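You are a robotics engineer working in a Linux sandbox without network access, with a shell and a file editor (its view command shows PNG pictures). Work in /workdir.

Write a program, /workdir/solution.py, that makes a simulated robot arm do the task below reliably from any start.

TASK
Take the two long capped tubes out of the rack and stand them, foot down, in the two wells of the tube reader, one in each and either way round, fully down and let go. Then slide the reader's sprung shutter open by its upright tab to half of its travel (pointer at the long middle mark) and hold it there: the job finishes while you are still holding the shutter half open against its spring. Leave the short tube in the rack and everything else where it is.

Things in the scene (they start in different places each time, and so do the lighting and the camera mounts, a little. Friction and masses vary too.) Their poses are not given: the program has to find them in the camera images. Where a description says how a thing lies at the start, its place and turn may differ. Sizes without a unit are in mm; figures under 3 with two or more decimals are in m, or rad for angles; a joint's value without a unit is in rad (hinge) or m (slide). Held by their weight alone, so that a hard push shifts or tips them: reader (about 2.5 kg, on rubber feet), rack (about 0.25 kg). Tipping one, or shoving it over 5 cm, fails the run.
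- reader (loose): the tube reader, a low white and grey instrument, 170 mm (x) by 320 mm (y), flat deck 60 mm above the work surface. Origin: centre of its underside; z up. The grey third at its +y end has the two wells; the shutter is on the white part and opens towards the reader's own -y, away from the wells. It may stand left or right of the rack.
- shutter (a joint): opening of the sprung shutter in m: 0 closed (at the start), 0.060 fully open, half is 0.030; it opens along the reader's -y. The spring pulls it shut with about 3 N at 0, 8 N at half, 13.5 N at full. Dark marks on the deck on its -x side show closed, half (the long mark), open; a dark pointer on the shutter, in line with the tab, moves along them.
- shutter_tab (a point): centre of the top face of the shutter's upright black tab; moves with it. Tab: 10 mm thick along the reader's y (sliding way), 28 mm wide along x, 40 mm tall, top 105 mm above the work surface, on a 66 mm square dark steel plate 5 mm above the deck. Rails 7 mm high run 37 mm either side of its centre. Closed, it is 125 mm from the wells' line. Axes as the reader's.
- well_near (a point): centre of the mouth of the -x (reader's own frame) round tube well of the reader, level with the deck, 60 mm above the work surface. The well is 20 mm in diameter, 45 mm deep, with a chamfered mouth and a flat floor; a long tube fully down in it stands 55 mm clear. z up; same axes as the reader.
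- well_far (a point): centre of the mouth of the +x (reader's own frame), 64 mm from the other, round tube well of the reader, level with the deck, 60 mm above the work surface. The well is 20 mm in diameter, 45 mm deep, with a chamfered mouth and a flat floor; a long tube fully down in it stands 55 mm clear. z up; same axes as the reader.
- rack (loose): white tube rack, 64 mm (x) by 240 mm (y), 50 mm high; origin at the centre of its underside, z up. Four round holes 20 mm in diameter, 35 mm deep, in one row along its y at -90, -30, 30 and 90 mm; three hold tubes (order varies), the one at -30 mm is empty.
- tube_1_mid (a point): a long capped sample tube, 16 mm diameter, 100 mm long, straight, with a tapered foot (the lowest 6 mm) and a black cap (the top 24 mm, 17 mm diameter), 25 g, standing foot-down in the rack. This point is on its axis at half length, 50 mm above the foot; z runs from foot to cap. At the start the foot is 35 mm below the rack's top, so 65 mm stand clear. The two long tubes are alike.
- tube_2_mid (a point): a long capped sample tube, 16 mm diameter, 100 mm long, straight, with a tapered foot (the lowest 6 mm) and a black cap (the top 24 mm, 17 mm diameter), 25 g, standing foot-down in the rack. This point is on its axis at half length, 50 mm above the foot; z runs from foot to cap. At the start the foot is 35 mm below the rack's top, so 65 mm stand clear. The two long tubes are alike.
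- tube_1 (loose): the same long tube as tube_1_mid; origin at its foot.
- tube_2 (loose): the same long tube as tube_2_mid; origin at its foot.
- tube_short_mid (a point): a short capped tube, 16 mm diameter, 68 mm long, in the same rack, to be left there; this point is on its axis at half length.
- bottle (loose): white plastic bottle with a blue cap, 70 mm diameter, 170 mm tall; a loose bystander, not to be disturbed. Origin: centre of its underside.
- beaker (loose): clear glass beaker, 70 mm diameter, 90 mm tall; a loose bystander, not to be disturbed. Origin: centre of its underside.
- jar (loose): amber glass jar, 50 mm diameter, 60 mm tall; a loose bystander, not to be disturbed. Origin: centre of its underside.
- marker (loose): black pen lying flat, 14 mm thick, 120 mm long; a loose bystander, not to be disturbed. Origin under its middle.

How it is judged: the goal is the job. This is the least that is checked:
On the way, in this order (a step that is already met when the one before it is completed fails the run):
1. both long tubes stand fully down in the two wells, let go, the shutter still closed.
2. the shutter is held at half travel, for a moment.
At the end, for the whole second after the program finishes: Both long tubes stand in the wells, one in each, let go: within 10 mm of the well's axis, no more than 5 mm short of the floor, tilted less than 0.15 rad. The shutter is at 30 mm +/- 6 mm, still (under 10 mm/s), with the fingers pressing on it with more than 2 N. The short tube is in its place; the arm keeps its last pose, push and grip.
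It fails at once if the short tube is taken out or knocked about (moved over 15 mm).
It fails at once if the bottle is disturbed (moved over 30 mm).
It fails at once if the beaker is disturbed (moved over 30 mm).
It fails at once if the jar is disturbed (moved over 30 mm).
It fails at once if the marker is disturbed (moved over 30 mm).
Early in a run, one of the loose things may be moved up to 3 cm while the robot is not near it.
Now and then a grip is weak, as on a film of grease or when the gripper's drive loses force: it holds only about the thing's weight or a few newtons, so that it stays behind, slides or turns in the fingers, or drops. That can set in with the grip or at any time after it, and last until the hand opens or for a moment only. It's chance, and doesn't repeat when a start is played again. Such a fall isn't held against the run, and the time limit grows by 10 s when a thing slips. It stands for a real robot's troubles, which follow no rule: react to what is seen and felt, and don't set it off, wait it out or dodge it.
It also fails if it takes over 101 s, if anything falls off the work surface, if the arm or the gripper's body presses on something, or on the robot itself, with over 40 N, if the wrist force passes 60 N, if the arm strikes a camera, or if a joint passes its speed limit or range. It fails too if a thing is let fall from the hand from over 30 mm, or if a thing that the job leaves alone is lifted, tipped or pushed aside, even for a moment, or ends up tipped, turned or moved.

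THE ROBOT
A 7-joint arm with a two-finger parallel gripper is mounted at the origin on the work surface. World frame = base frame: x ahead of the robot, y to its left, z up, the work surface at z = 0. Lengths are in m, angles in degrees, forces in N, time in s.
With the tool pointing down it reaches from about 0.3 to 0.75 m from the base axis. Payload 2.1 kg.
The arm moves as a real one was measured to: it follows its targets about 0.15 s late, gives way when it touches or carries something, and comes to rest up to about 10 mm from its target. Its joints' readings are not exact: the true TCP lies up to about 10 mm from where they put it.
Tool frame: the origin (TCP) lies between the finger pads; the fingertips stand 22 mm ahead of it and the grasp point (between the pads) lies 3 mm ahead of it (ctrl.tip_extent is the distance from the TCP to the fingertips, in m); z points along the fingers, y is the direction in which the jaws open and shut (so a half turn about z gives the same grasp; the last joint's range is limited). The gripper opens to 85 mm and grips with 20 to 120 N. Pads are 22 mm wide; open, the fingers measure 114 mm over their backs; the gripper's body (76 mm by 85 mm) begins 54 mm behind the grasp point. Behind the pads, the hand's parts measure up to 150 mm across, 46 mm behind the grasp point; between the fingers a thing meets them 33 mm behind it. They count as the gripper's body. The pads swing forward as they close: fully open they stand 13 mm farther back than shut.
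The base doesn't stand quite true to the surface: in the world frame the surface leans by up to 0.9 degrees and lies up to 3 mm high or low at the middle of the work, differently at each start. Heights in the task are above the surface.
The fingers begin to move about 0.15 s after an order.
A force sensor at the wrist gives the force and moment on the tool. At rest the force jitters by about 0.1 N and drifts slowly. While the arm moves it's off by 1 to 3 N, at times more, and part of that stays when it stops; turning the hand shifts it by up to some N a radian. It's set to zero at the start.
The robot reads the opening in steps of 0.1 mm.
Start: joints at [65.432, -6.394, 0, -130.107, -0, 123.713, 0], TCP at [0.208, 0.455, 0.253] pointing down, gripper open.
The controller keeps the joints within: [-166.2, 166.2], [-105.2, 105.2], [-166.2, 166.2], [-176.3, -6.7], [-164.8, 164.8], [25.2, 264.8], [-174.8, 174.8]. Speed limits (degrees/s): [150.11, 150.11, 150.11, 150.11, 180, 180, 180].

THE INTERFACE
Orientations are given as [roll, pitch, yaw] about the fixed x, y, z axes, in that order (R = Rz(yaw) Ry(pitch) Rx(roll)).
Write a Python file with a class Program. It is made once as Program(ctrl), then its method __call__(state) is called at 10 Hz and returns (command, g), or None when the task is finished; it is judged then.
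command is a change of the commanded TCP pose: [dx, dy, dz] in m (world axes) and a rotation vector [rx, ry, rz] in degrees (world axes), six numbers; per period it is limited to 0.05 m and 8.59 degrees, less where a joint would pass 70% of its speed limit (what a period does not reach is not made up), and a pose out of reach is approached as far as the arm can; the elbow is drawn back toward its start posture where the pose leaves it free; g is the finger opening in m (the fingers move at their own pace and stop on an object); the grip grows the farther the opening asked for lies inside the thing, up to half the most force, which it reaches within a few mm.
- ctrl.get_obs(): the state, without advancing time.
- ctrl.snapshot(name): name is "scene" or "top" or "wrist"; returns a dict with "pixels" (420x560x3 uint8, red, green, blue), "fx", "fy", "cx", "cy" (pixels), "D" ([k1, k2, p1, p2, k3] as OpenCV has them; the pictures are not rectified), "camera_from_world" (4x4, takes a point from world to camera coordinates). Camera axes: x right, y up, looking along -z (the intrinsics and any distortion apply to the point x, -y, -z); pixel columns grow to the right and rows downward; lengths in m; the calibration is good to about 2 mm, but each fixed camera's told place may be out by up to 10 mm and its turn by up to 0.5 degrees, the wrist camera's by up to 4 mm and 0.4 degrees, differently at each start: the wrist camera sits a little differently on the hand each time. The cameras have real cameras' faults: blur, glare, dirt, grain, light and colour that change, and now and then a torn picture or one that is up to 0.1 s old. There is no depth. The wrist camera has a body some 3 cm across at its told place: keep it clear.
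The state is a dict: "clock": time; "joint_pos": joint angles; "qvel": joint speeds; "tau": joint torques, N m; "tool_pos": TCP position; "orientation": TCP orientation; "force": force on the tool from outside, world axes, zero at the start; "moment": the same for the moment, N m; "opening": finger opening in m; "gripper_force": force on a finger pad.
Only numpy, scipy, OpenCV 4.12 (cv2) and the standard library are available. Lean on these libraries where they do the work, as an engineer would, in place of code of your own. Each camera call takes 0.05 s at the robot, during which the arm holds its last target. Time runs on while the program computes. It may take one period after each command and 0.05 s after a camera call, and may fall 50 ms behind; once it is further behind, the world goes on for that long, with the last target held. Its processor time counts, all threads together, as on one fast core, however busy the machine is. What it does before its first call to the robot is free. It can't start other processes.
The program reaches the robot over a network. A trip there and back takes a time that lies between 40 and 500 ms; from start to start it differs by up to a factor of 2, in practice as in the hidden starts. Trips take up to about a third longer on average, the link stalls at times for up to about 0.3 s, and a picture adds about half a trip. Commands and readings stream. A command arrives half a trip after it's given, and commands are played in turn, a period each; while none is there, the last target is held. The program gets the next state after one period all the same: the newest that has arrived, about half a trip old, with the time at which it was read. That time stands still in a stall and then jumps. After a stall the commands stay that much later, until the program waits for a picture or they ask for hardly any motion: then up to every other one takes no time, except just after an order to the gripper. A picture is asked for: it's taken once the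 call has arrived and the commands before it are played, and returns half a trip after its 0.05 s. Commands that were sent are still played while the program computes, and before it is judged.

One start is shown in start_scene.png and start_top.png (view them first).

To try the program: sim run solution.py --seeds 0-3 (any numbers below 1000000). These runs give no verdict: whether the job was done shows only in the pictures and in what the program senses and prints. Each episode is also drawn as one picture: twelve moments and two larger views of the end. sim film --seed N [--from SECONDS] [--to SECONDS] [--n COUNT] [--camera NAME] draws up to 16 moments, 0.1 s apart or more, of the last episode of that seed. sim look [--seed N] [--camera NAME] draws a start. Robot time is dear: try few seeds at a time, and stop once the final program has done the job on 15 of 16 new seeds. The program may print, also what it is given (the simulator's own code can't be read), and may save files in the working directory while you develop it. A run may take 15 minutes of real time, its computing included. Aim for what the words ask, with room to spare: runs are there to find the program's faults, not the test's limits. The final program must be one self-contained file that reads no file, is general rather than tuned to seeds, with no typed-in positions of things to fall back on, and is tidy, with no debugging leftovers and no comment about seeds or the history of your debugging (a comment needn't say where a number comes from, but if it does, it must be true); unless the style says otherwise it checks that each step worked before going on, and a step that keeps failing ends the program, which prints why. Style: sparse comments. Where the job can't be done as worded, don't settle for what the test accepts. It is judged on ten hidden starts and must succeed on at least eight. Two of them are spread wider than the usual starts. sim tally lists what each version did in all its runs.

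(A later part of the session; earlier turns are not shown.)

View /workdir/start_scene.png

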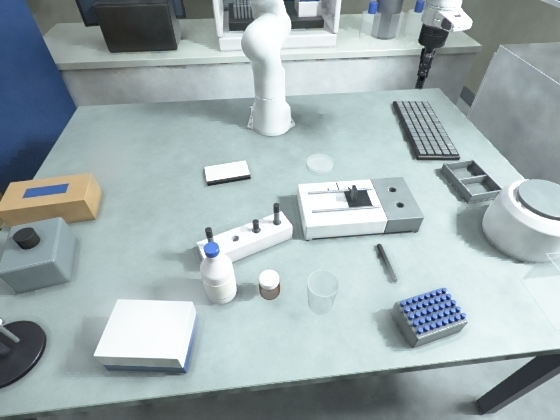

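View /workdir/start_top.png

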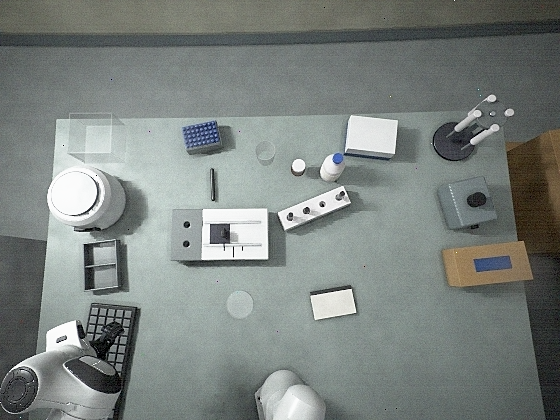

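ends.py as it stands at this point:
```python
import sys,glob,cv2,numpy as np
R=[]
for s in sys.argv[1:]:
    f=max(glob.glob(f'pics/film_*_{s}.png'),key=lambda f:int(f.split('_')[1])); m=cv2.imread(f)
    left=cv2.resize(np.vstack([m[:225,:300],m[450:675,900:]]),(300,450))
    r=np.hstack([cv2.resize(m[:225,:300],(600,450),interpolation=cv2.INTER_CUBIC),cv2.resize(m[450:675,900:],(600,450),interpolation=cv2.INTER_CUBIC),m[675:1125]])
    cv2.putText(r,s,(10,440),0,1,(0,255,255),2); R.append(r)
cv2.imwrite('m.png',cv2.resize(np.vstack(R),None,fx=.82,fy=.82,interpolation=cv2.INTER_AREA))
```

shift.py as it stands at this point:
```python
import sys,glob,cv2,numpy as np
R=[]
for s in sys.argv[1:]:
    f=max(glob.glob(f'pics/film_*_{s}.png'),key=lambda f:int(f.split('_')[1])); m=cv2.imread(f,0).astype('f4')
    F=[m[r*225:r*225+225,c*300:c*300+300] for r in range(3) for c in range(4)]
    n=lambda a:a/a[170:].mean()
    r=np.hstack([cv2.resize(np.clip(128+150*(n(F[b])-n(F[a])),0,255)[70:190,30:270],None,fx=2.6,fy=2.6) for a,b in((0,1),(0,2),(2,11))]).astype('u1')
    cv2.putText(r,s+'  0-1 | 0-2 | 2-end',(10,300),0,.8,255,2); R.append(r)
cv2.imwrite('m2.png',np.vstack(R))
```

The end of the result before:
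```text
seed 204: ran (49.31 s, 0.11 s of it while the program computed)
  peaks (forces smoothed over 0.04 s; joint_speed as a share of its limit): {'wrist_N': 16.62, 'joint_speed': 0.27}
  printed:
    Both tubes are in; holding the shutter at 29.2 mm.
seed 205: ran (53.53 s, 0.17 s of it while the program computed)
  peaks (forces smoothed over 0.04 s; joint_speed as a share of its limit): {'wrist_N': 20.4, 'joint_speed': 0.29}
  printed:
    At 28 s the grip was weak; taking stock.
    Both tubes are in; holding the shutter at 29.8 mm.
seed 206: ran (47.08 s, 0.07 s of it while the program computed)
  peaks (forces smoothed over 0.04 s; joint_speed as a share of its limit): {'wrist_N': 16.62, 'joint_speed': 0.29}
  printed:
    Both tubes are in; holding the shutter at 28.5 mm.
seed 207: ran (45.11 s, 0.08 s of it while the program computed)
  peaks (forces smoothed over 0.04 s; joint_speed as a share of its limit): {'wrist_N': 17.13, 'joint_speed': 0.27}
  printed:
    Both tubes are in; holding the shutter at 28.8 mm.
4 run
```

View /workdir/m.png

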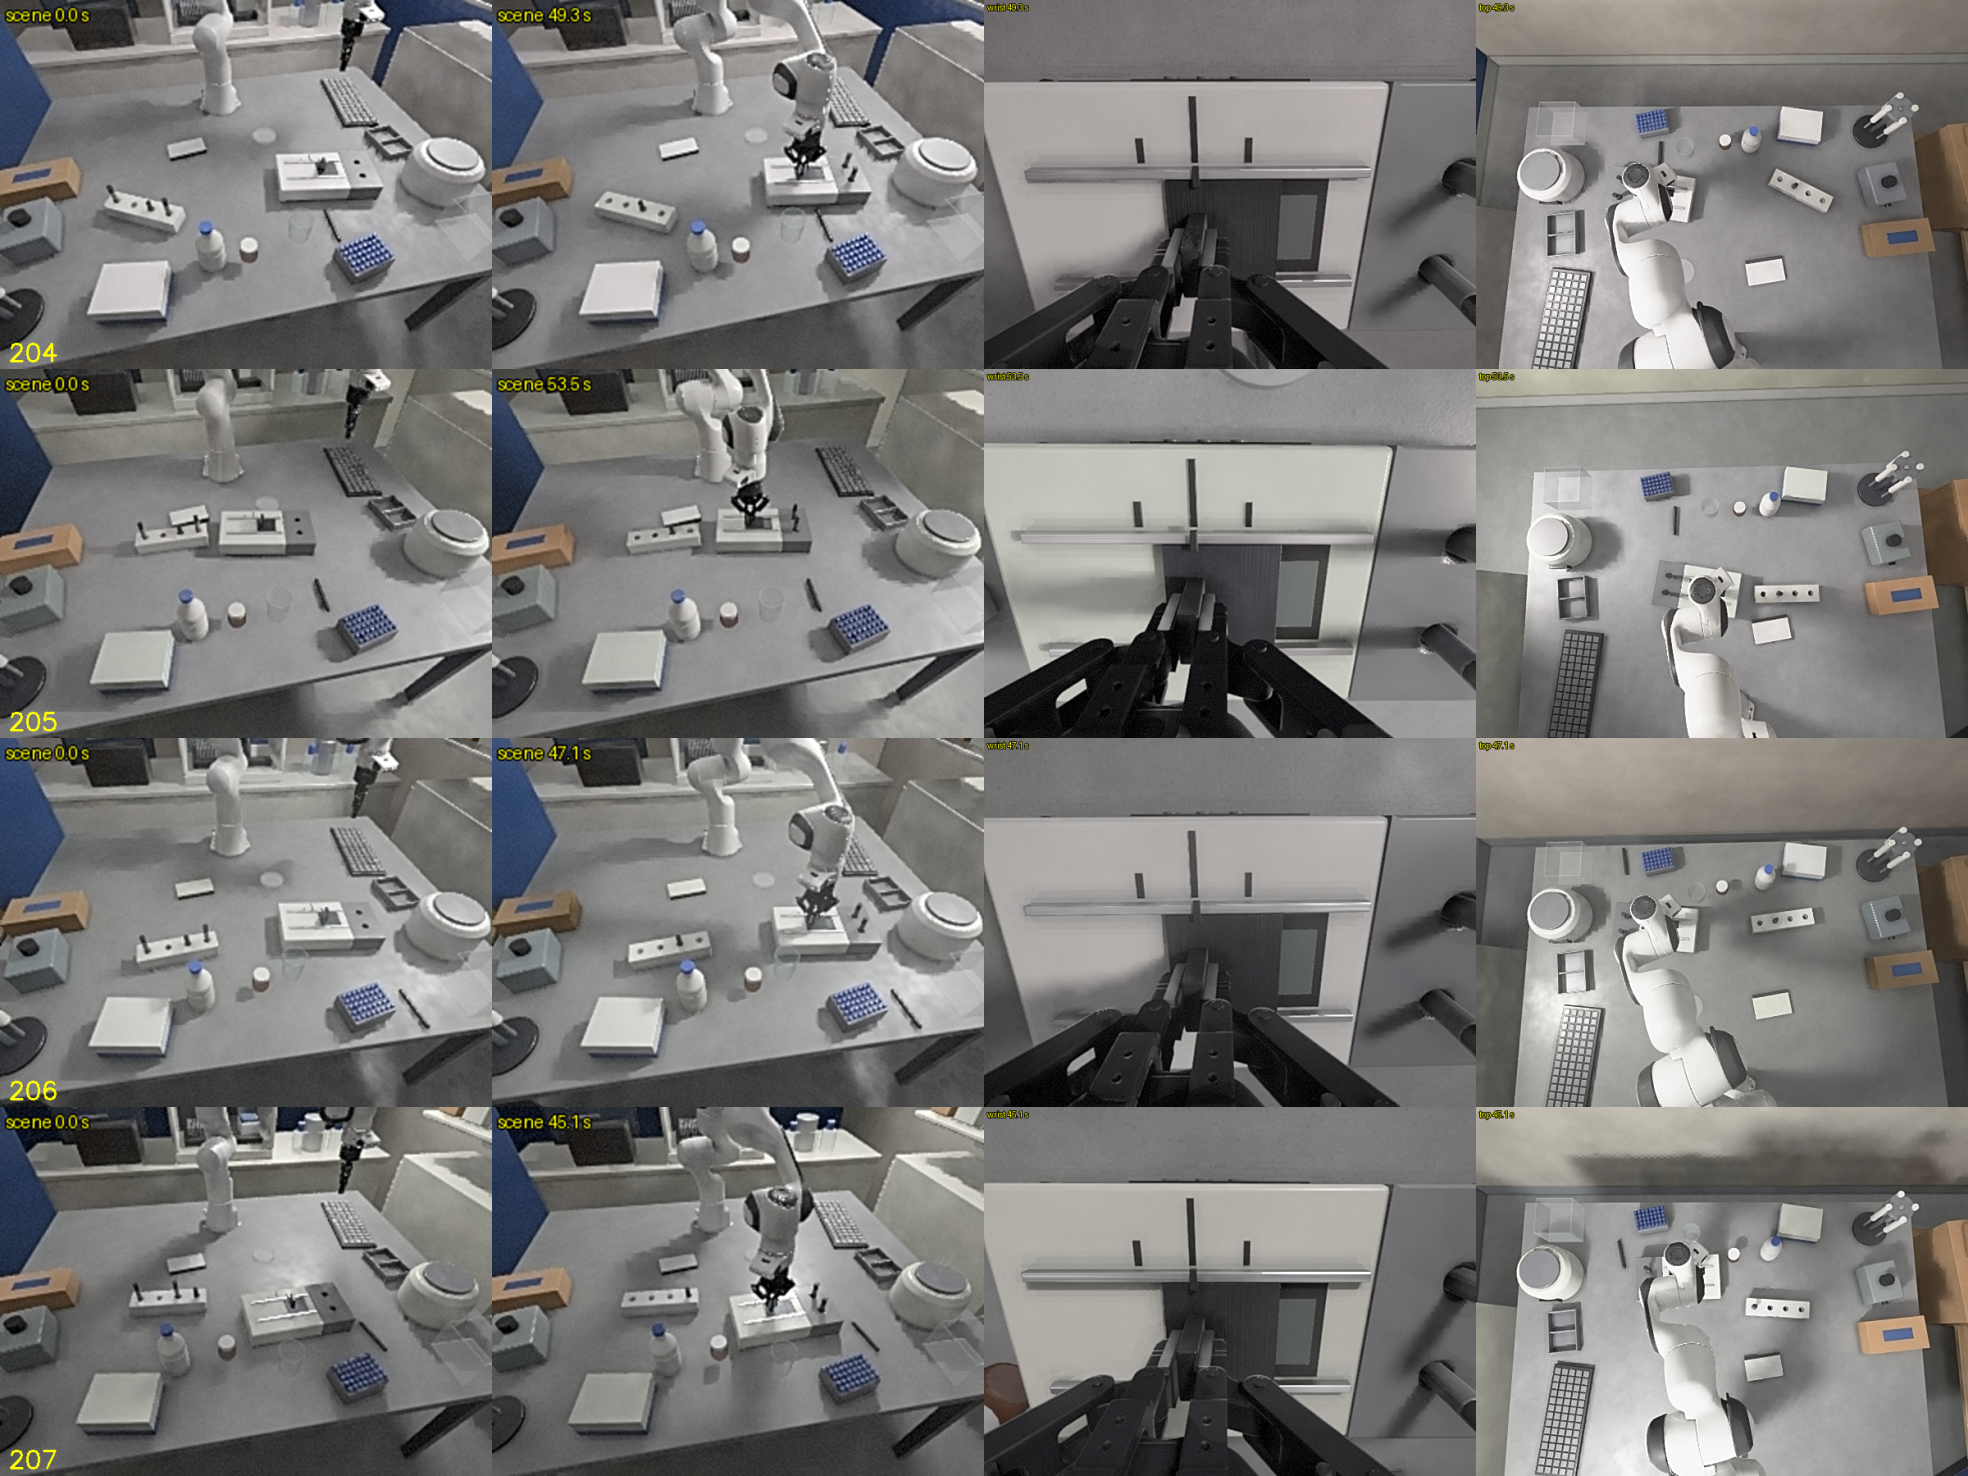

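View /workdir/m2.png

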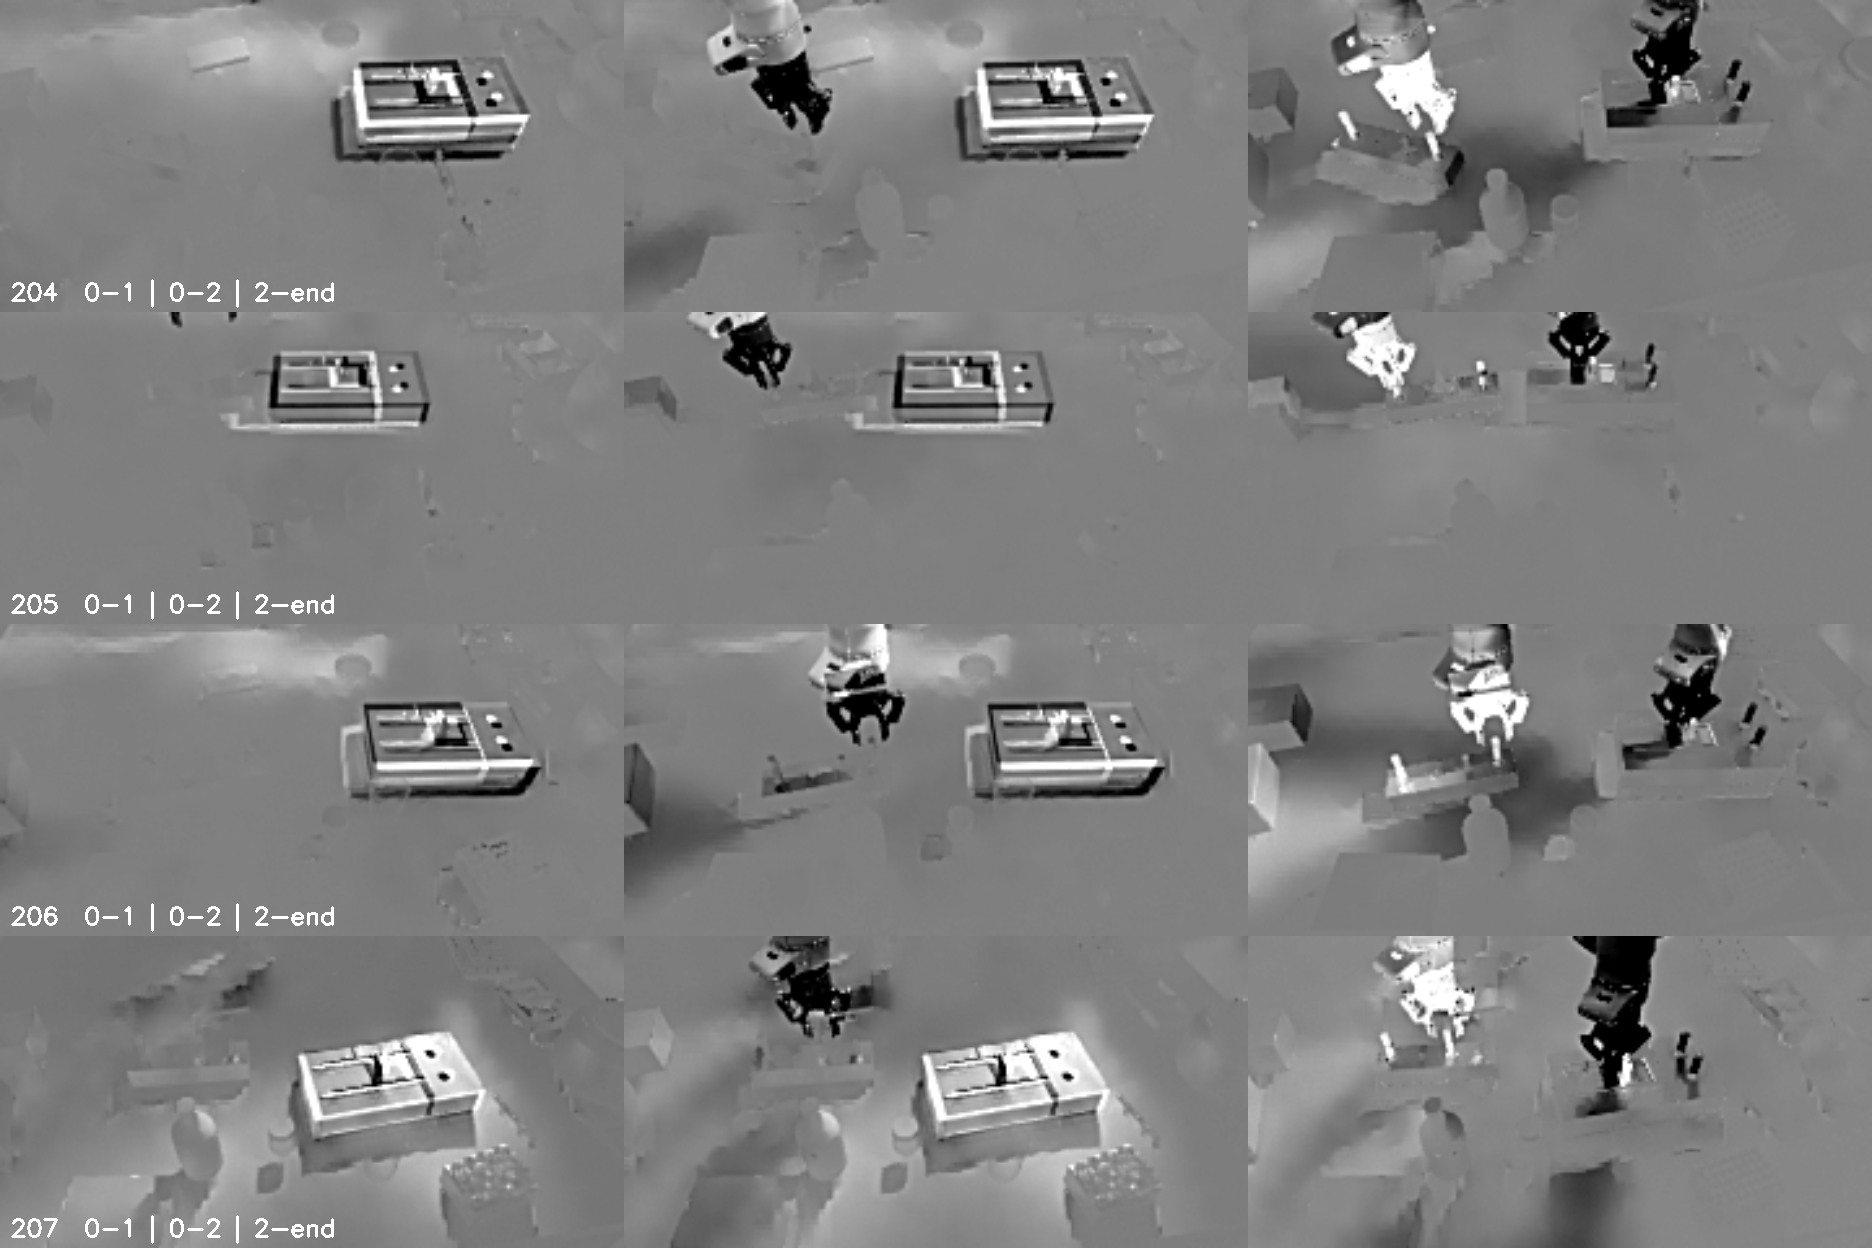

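```bash
cd /workdir && sim run solution.py --seeds 208-211 2>&1 | grep -v drawn | cut -c1-200; python3 ends.py 208 209 210 211; python3 shift.py 208 209 210 211
```

View /workdir/m.png

View /workdir/m2.png

```text
seed 208: ran (55.88 s, 0.34 s of it while the program computed)
  peaks (forces smoothed over 0.04 s; joint_speed as a share of its limit): {'wrist_N': 16.62, 'joint_speed': 0.29}
  printed:
    At 29 s the grip was weak; taking stock.
    Both tubes are in; holding the shutter at 28.8 mm.
seed 209: ran (49.32 s, 0.16 s of it while the program computed)
  peaks (forces smoothed over 0.04 s; joint_speed as a share of its limit): {'wrist_N': 20.93, 'joint_speed': 0.28}
  printed:
    Both tubes are in; holding the shutter at 29.5 mm.
seed 210: ran (45.13 s, 0.15 s of it while the program computed)
  peaks (forces smoothed over 0.04 s; joint_speed as a share of its limit): {'wrist_N': 17.15, 'joint_speed': 0.27}
  printed:
    Both tubes are in; holding the shutter at 29.5 mm.
seed 211: ran (45.59 s, 0.12 s of it while the program computed)
  peaks (forces smoothed over 0.04 s; joint_speed as a share of its limit): {'wrist_N': 17.41, 'joint_speed': 0.27}
  printed:
    Both tubes are in; holding the shutter at 30.8 mm.
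4 run
```

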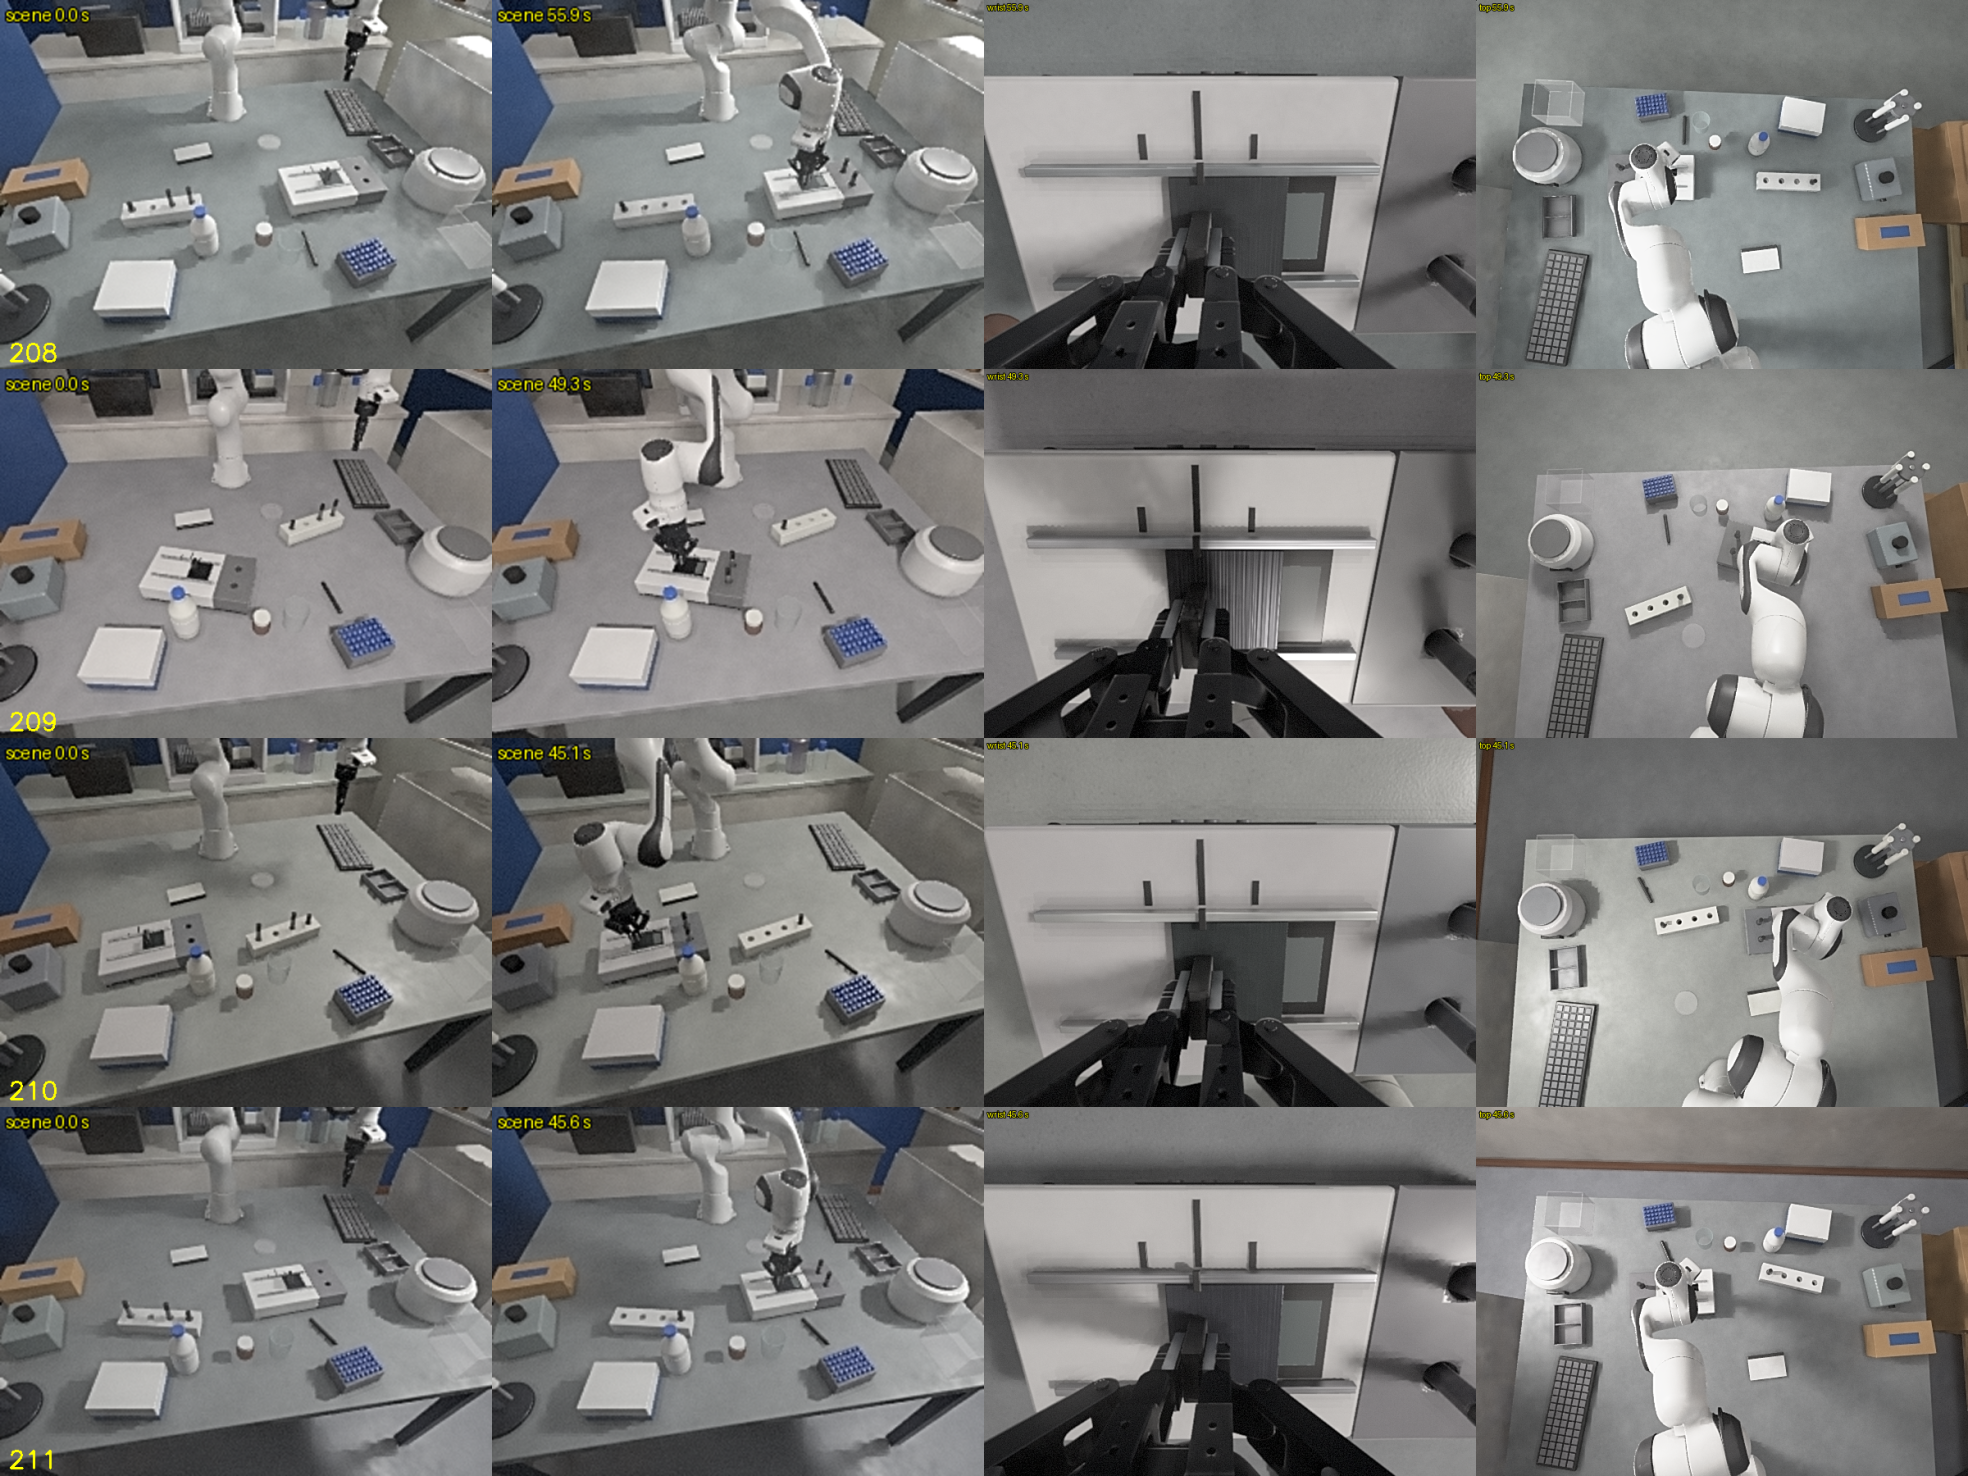

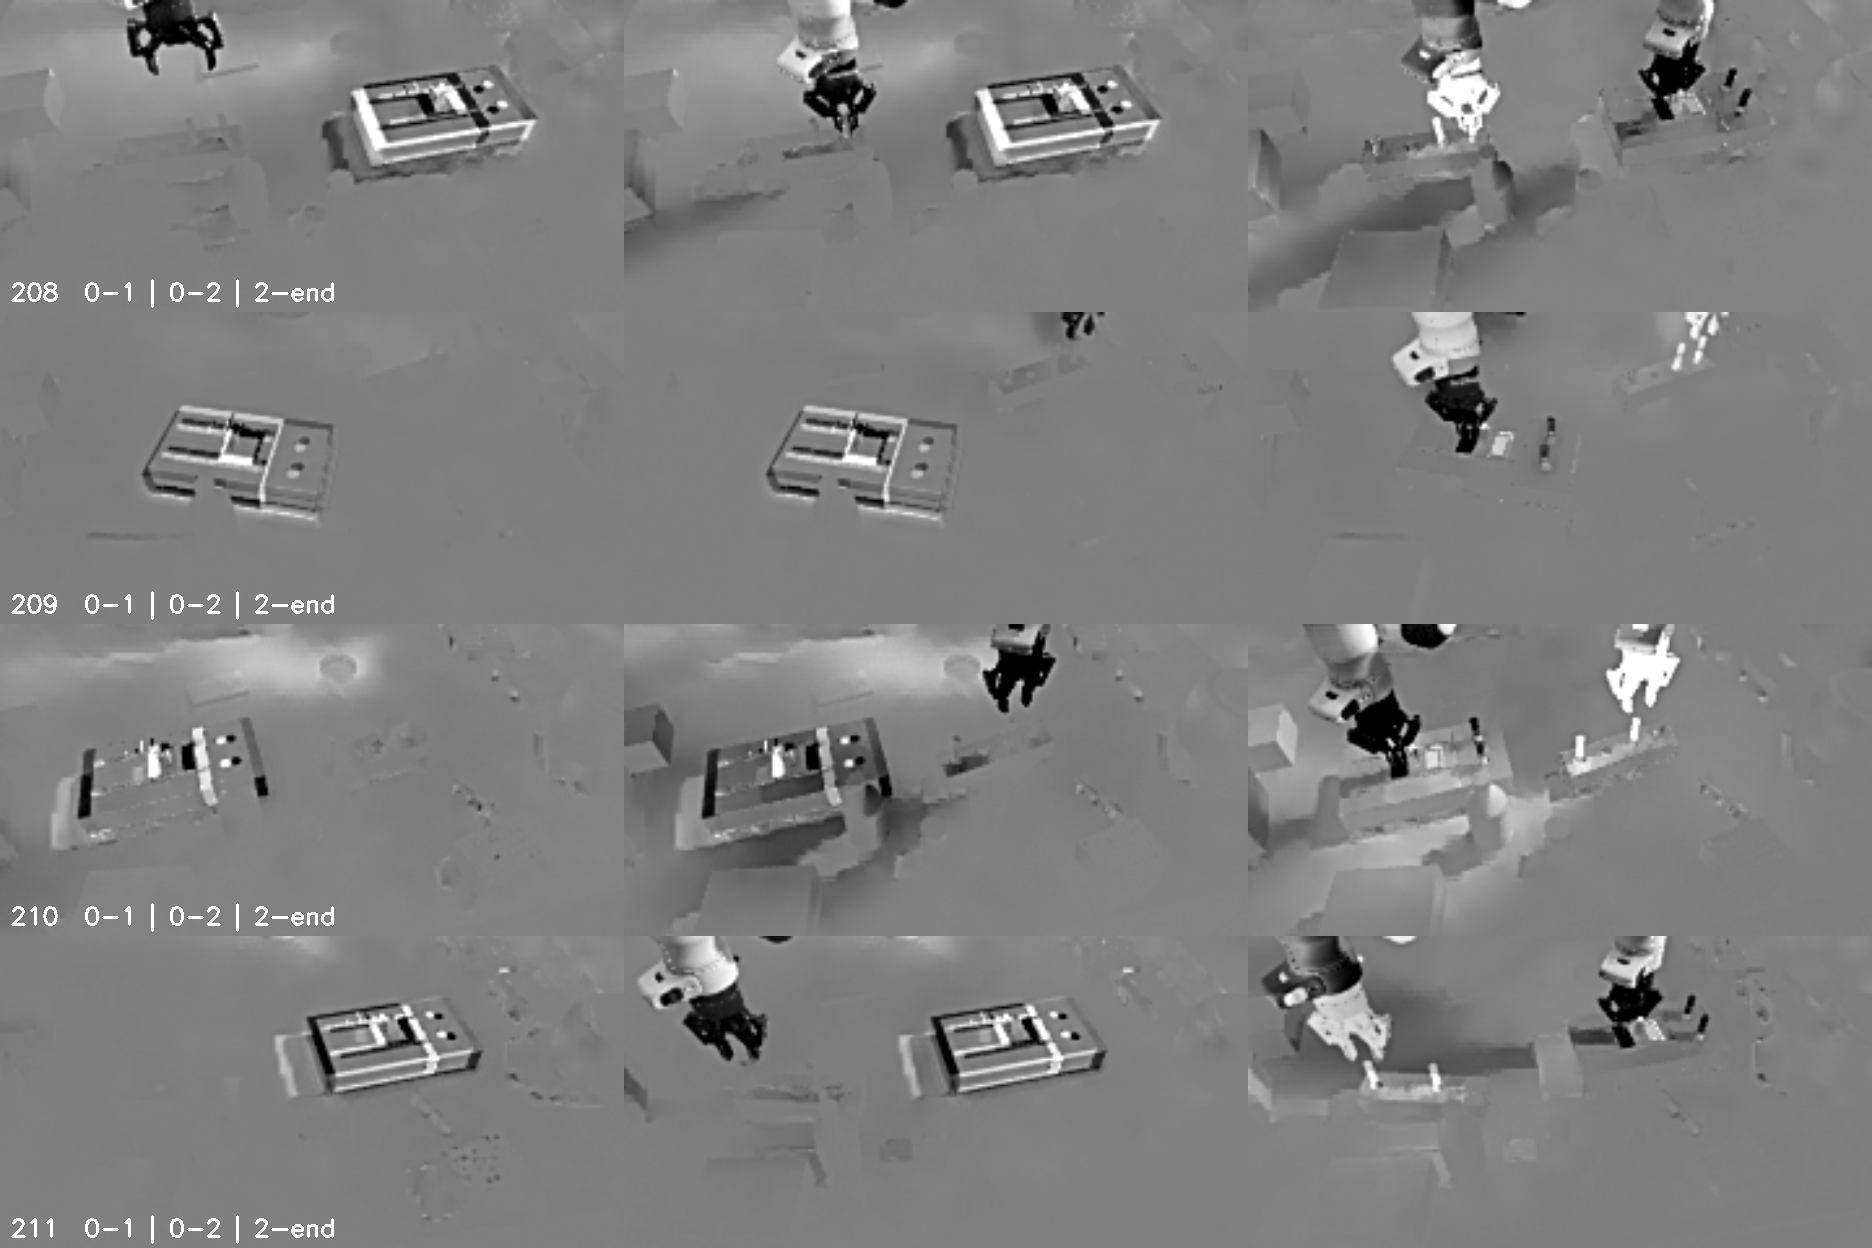

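```bash
cd /workdir && sim run solution.py --seeds 212-215 2>&1 | grep -v drawn | cut -c1-200; python3 ends.py 212 213 214 215; python3 shift.py 212 213 214 215; sim tally | tail -40
```

View /workdir/m.png

View /workdir/m2.png

```text
seed 212: ran (52.58 s, 0.14 s of it while the program computed)
  peaks (forces smoothed over 0.04 s; joint_speed as a share of its limit): {'wrist_N': 17.57, 'joint_speed': 0.27}
  printed:
    At 28 s the grip was weak; taking stock.
    Both tubes are in; holding the shutter at 29.2 mm.
seed 213: ran (42.88 s, 0.28 s of it while the program computed)
  peaks (forces smoothed over 0.04 s; joint_speed as a share of its limit): {'wrist_N': 17.01, 'joint_speed': 0.43}
  printed:
    Both tubes are in; holding the shutter at 29.2 mm.
seed 214: ran (56.19 s, 1.23 s of it while the program computed)
  peaks (forces smoothed over 0.04 s; joint_speed as a share of its limit): {'wrist_N': 23.07, 'joint_speed': 0.27}
  printed:
    Both tubes are in; holding the shutter at 29.5 mm.
seed 215: ran (48.32 s, 0.14 s of it while the program computed)
  peaks (forces smoothed over 0.04 s; joint_speed as a share of its limit): {'wrist_N': 17.4, 'joint_speed': 0.27}
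  printed:
    Both tubes are in; holding the shutter at 29.0 mm.
4 run
versions 1-3: 6 runs
version 4, p2.py: 3 runs, on seeds 2-4; peak wrist force 9 N, highest fall 0 mm, largest shift of a thing to be left alone 0 mm
version 5, dev.py: 2 runs, on seeds 0-1; peak wrist force 13 N, highest fall 0 mm, largest shift of a thing to be left alone 9 mm
version 6, dev.py: 4 runs, on seeds 0,5-7; peak wrist force 24 N, highest fall 0 mm, largest shift of a thing to be left alone 55 mm
version 7, dev.py: 1 runs, on seeds 0; peak wrist force 10 N, highest fall 0 mm, largest shift of a thing to be left alone 12 mm
version 8, dev.py: 4 runs, on seeds 5-8; peak wrist force 10 N, highest fall 0 mm, largest shift of a thing to be left alone 1 mm
version 9, dev.py: 4 runs, on seeds 20-23; peak wrist force 0 N, highest fall 0 mm, largest shift of a thing to be left alone 0 mm
version 10, dev.py: 4 runs, on seeds 20-23; peak wrist force 18 N, highest fall 111 mm, largest shift of a thing to be left alone 16 mm
version 11, dev.py: 2 runs, on seeds 20-21; peak wrist force 7 N, highest fall 112 mm, largest shift of a thing to be left alone 1 mm
version 12, dev.py: 2 runs, on seeds 24-25; peak wrist force 23 N, highest fall 114 mm, largest shift of a thing to be left alone 0 mm
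version 13, solution.py: 8 runs, on seeds 100-107; peak wrist force 30 N, highest fall 0 mm, largest shift of a thing to be left alone 2 mm
version 14, dev.py: 1 runs, on seeds 105; peak wrist force 18 N, highest fall 0 mm, largest shift of a thing to be left alone 6 mm
version 15, solution.py as it stands: 16 runs, on seeds 200-215; peak wrist force 23 N, highest fall 0 mm, largest shift of a thing to be left alone 2 mm
```

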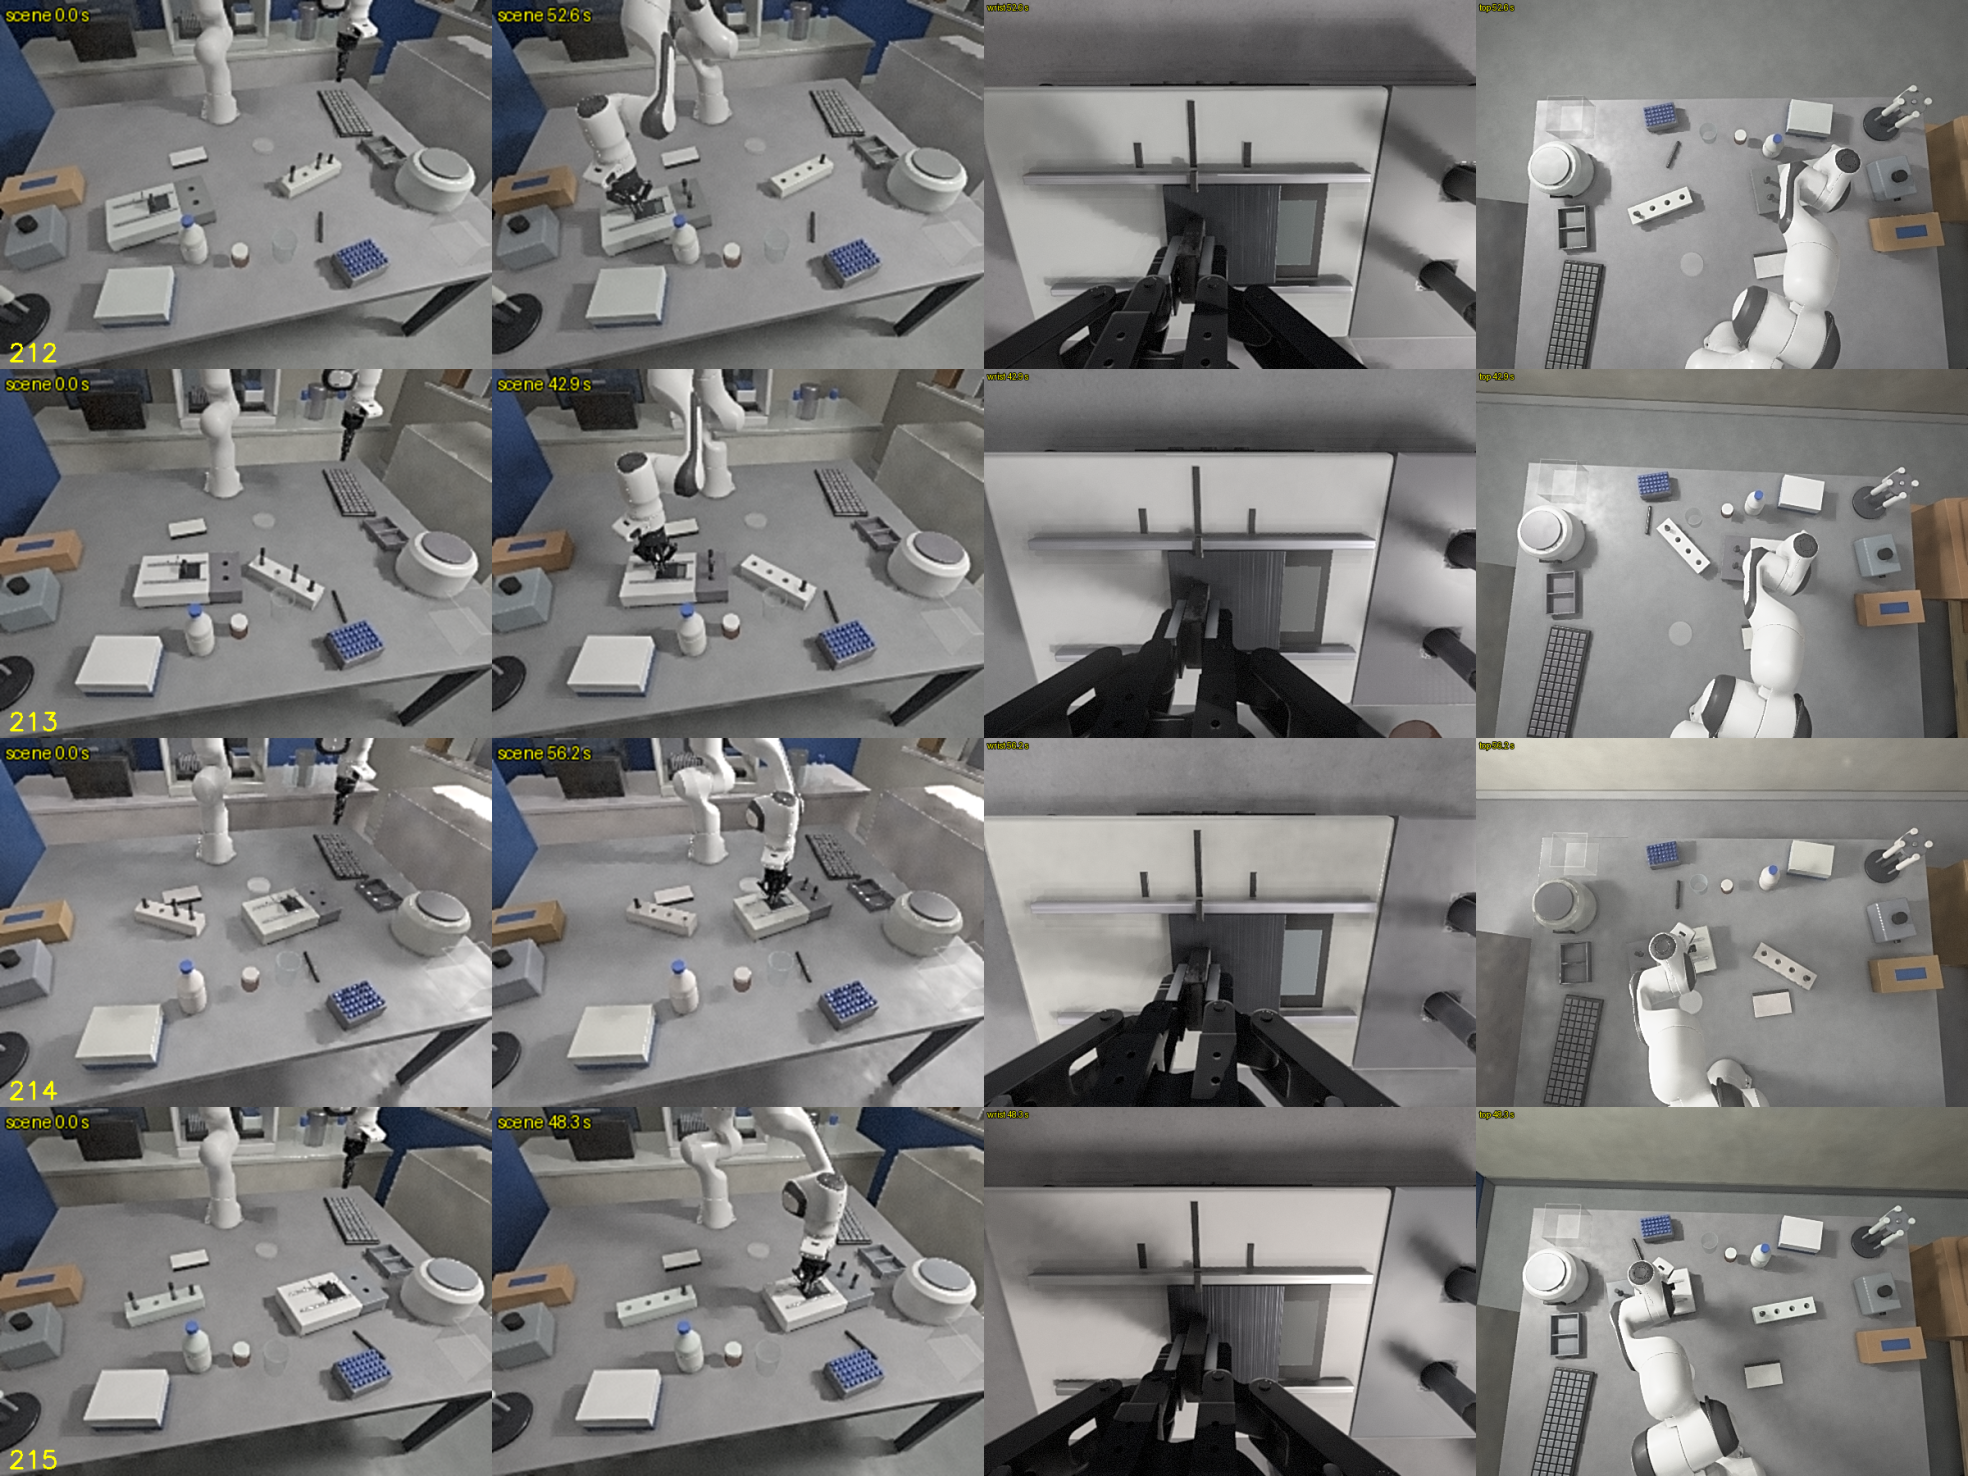

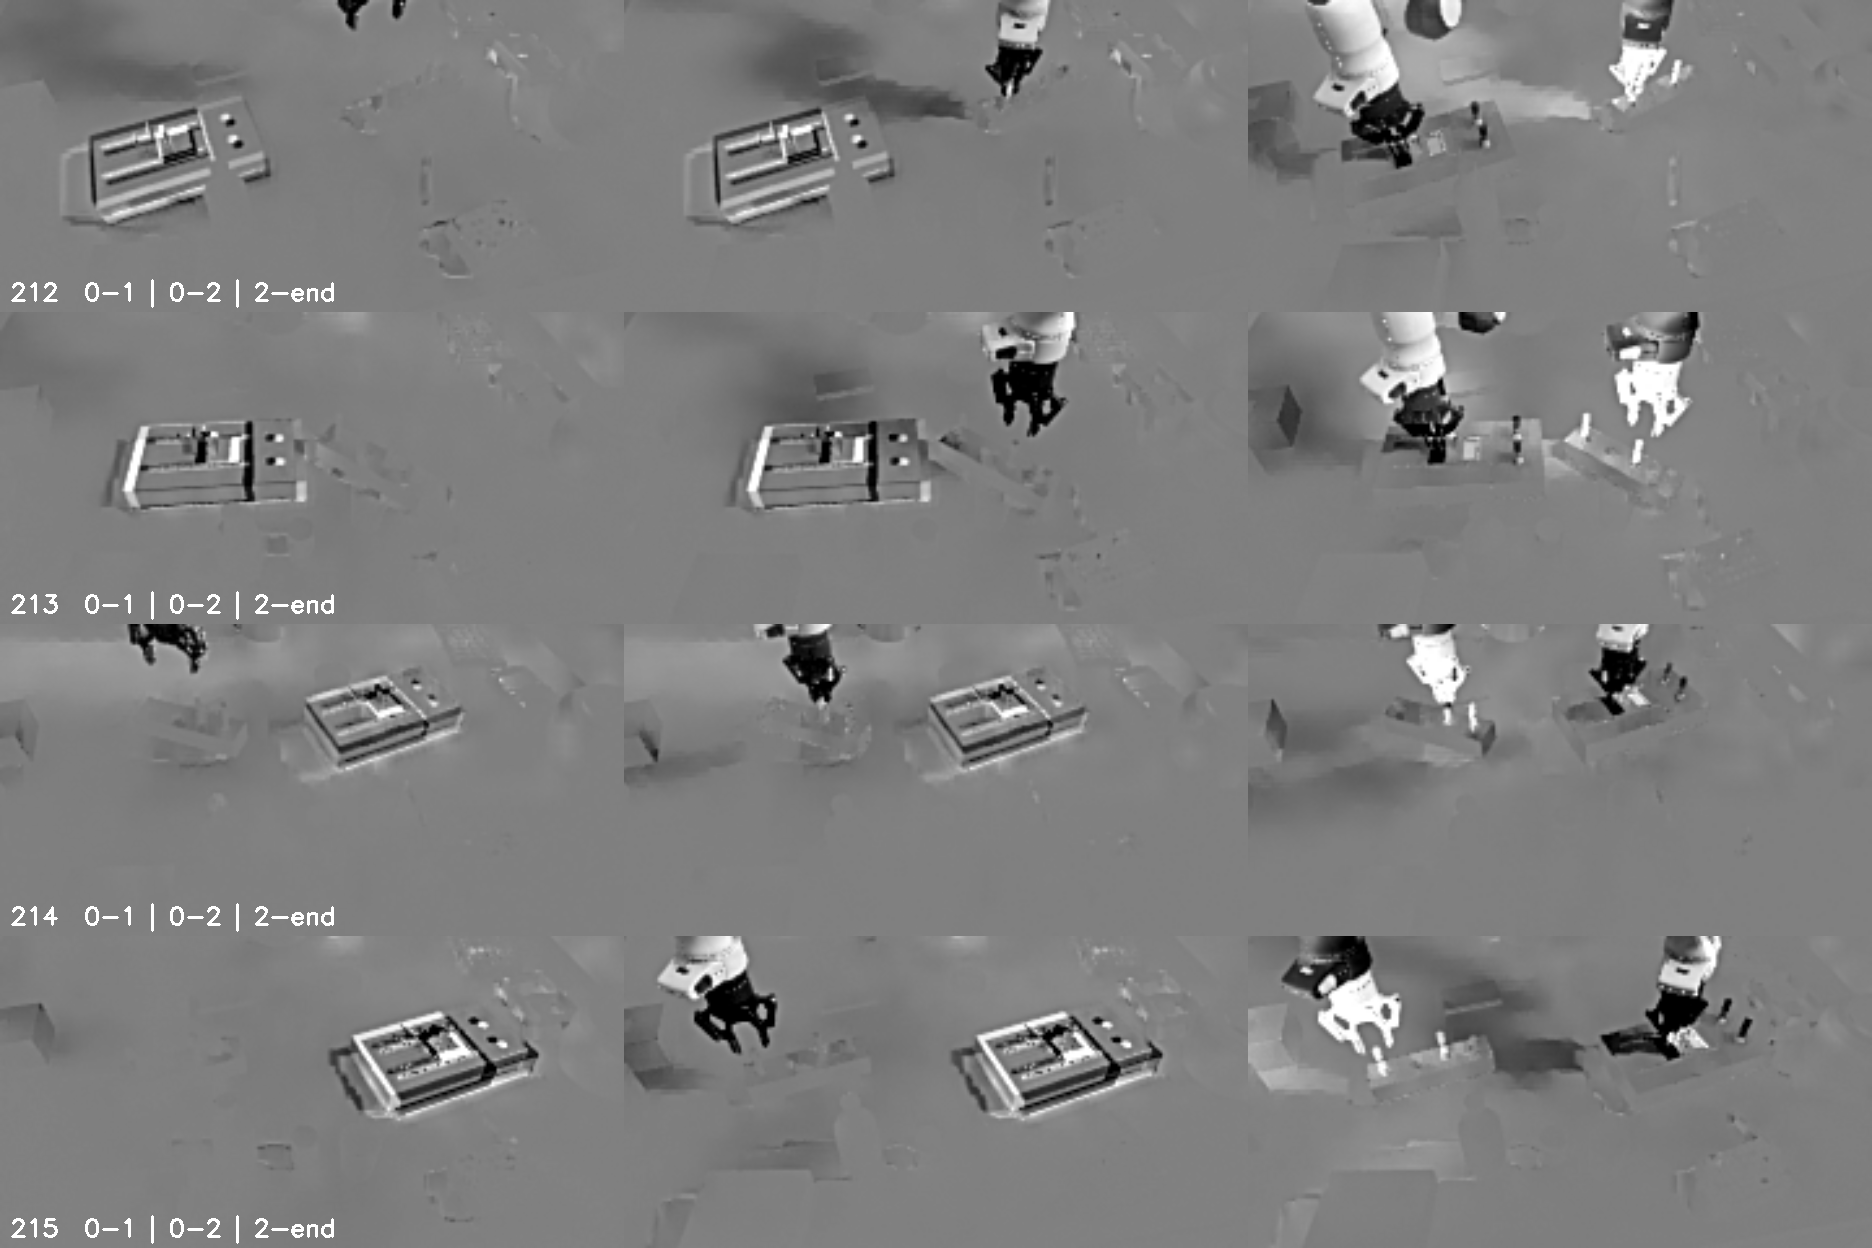

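```bash
cd /workdir && sim film --seed 214 --from 12 --to 48 --n 16 --camera wrist; grep -nE "seed|debug|open\(|pickle|note" solution.py; for n in $(grep -oP "^\s*def \K\w+|^[A-Z_]+(?= =)" solution.py | sort -u); do [ $(grep -cw $n solution.py) -lt 2 ] && echo unused $n; done; wc -l solution.py
```

```bash
cd /workdir && cp $(ls -t pics/part_*_214.png | head -1) m.png
```

View /workdir/m.png

```text
picture: /workdir/pics/part_1_214.png
862:        """Grip a tube and note where it lies in the hand."""
unused __matmul__
1074 solution.py
```

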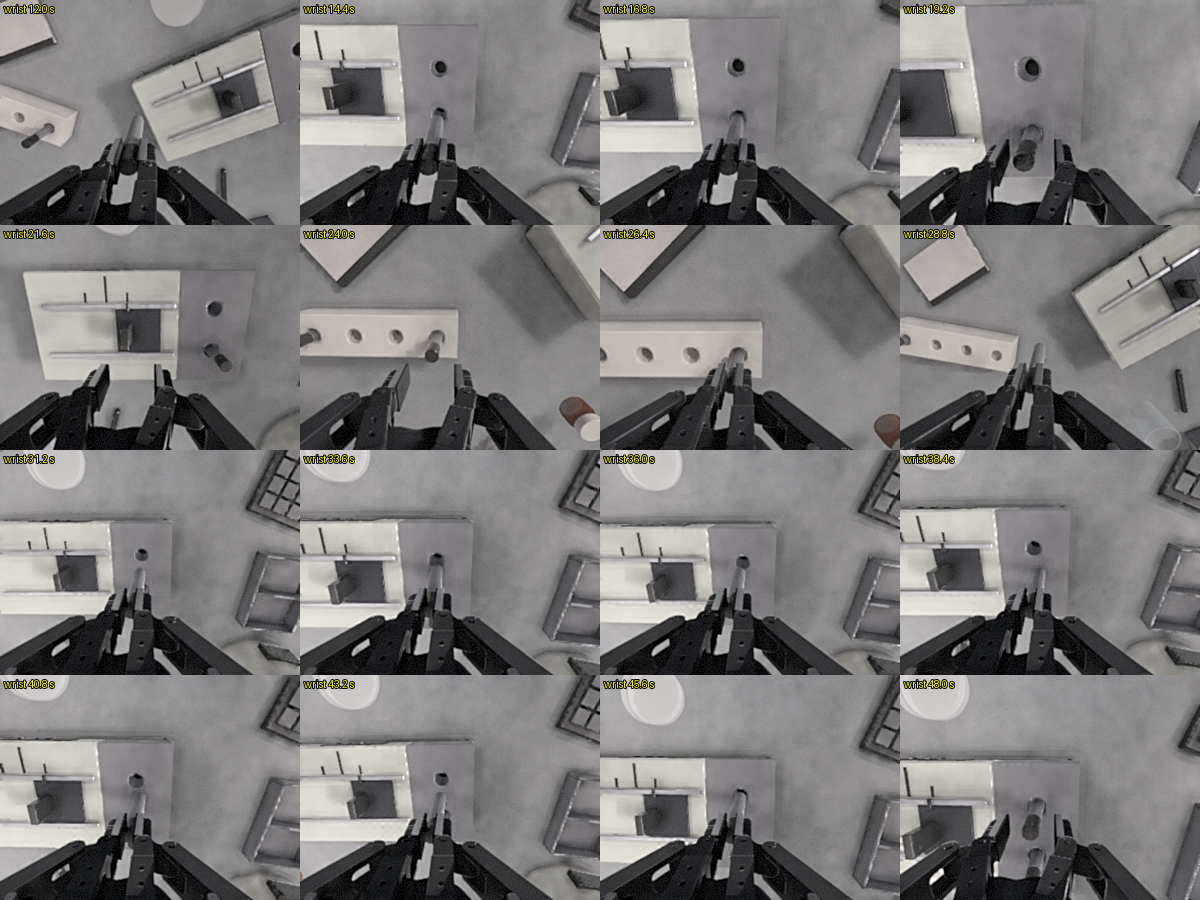

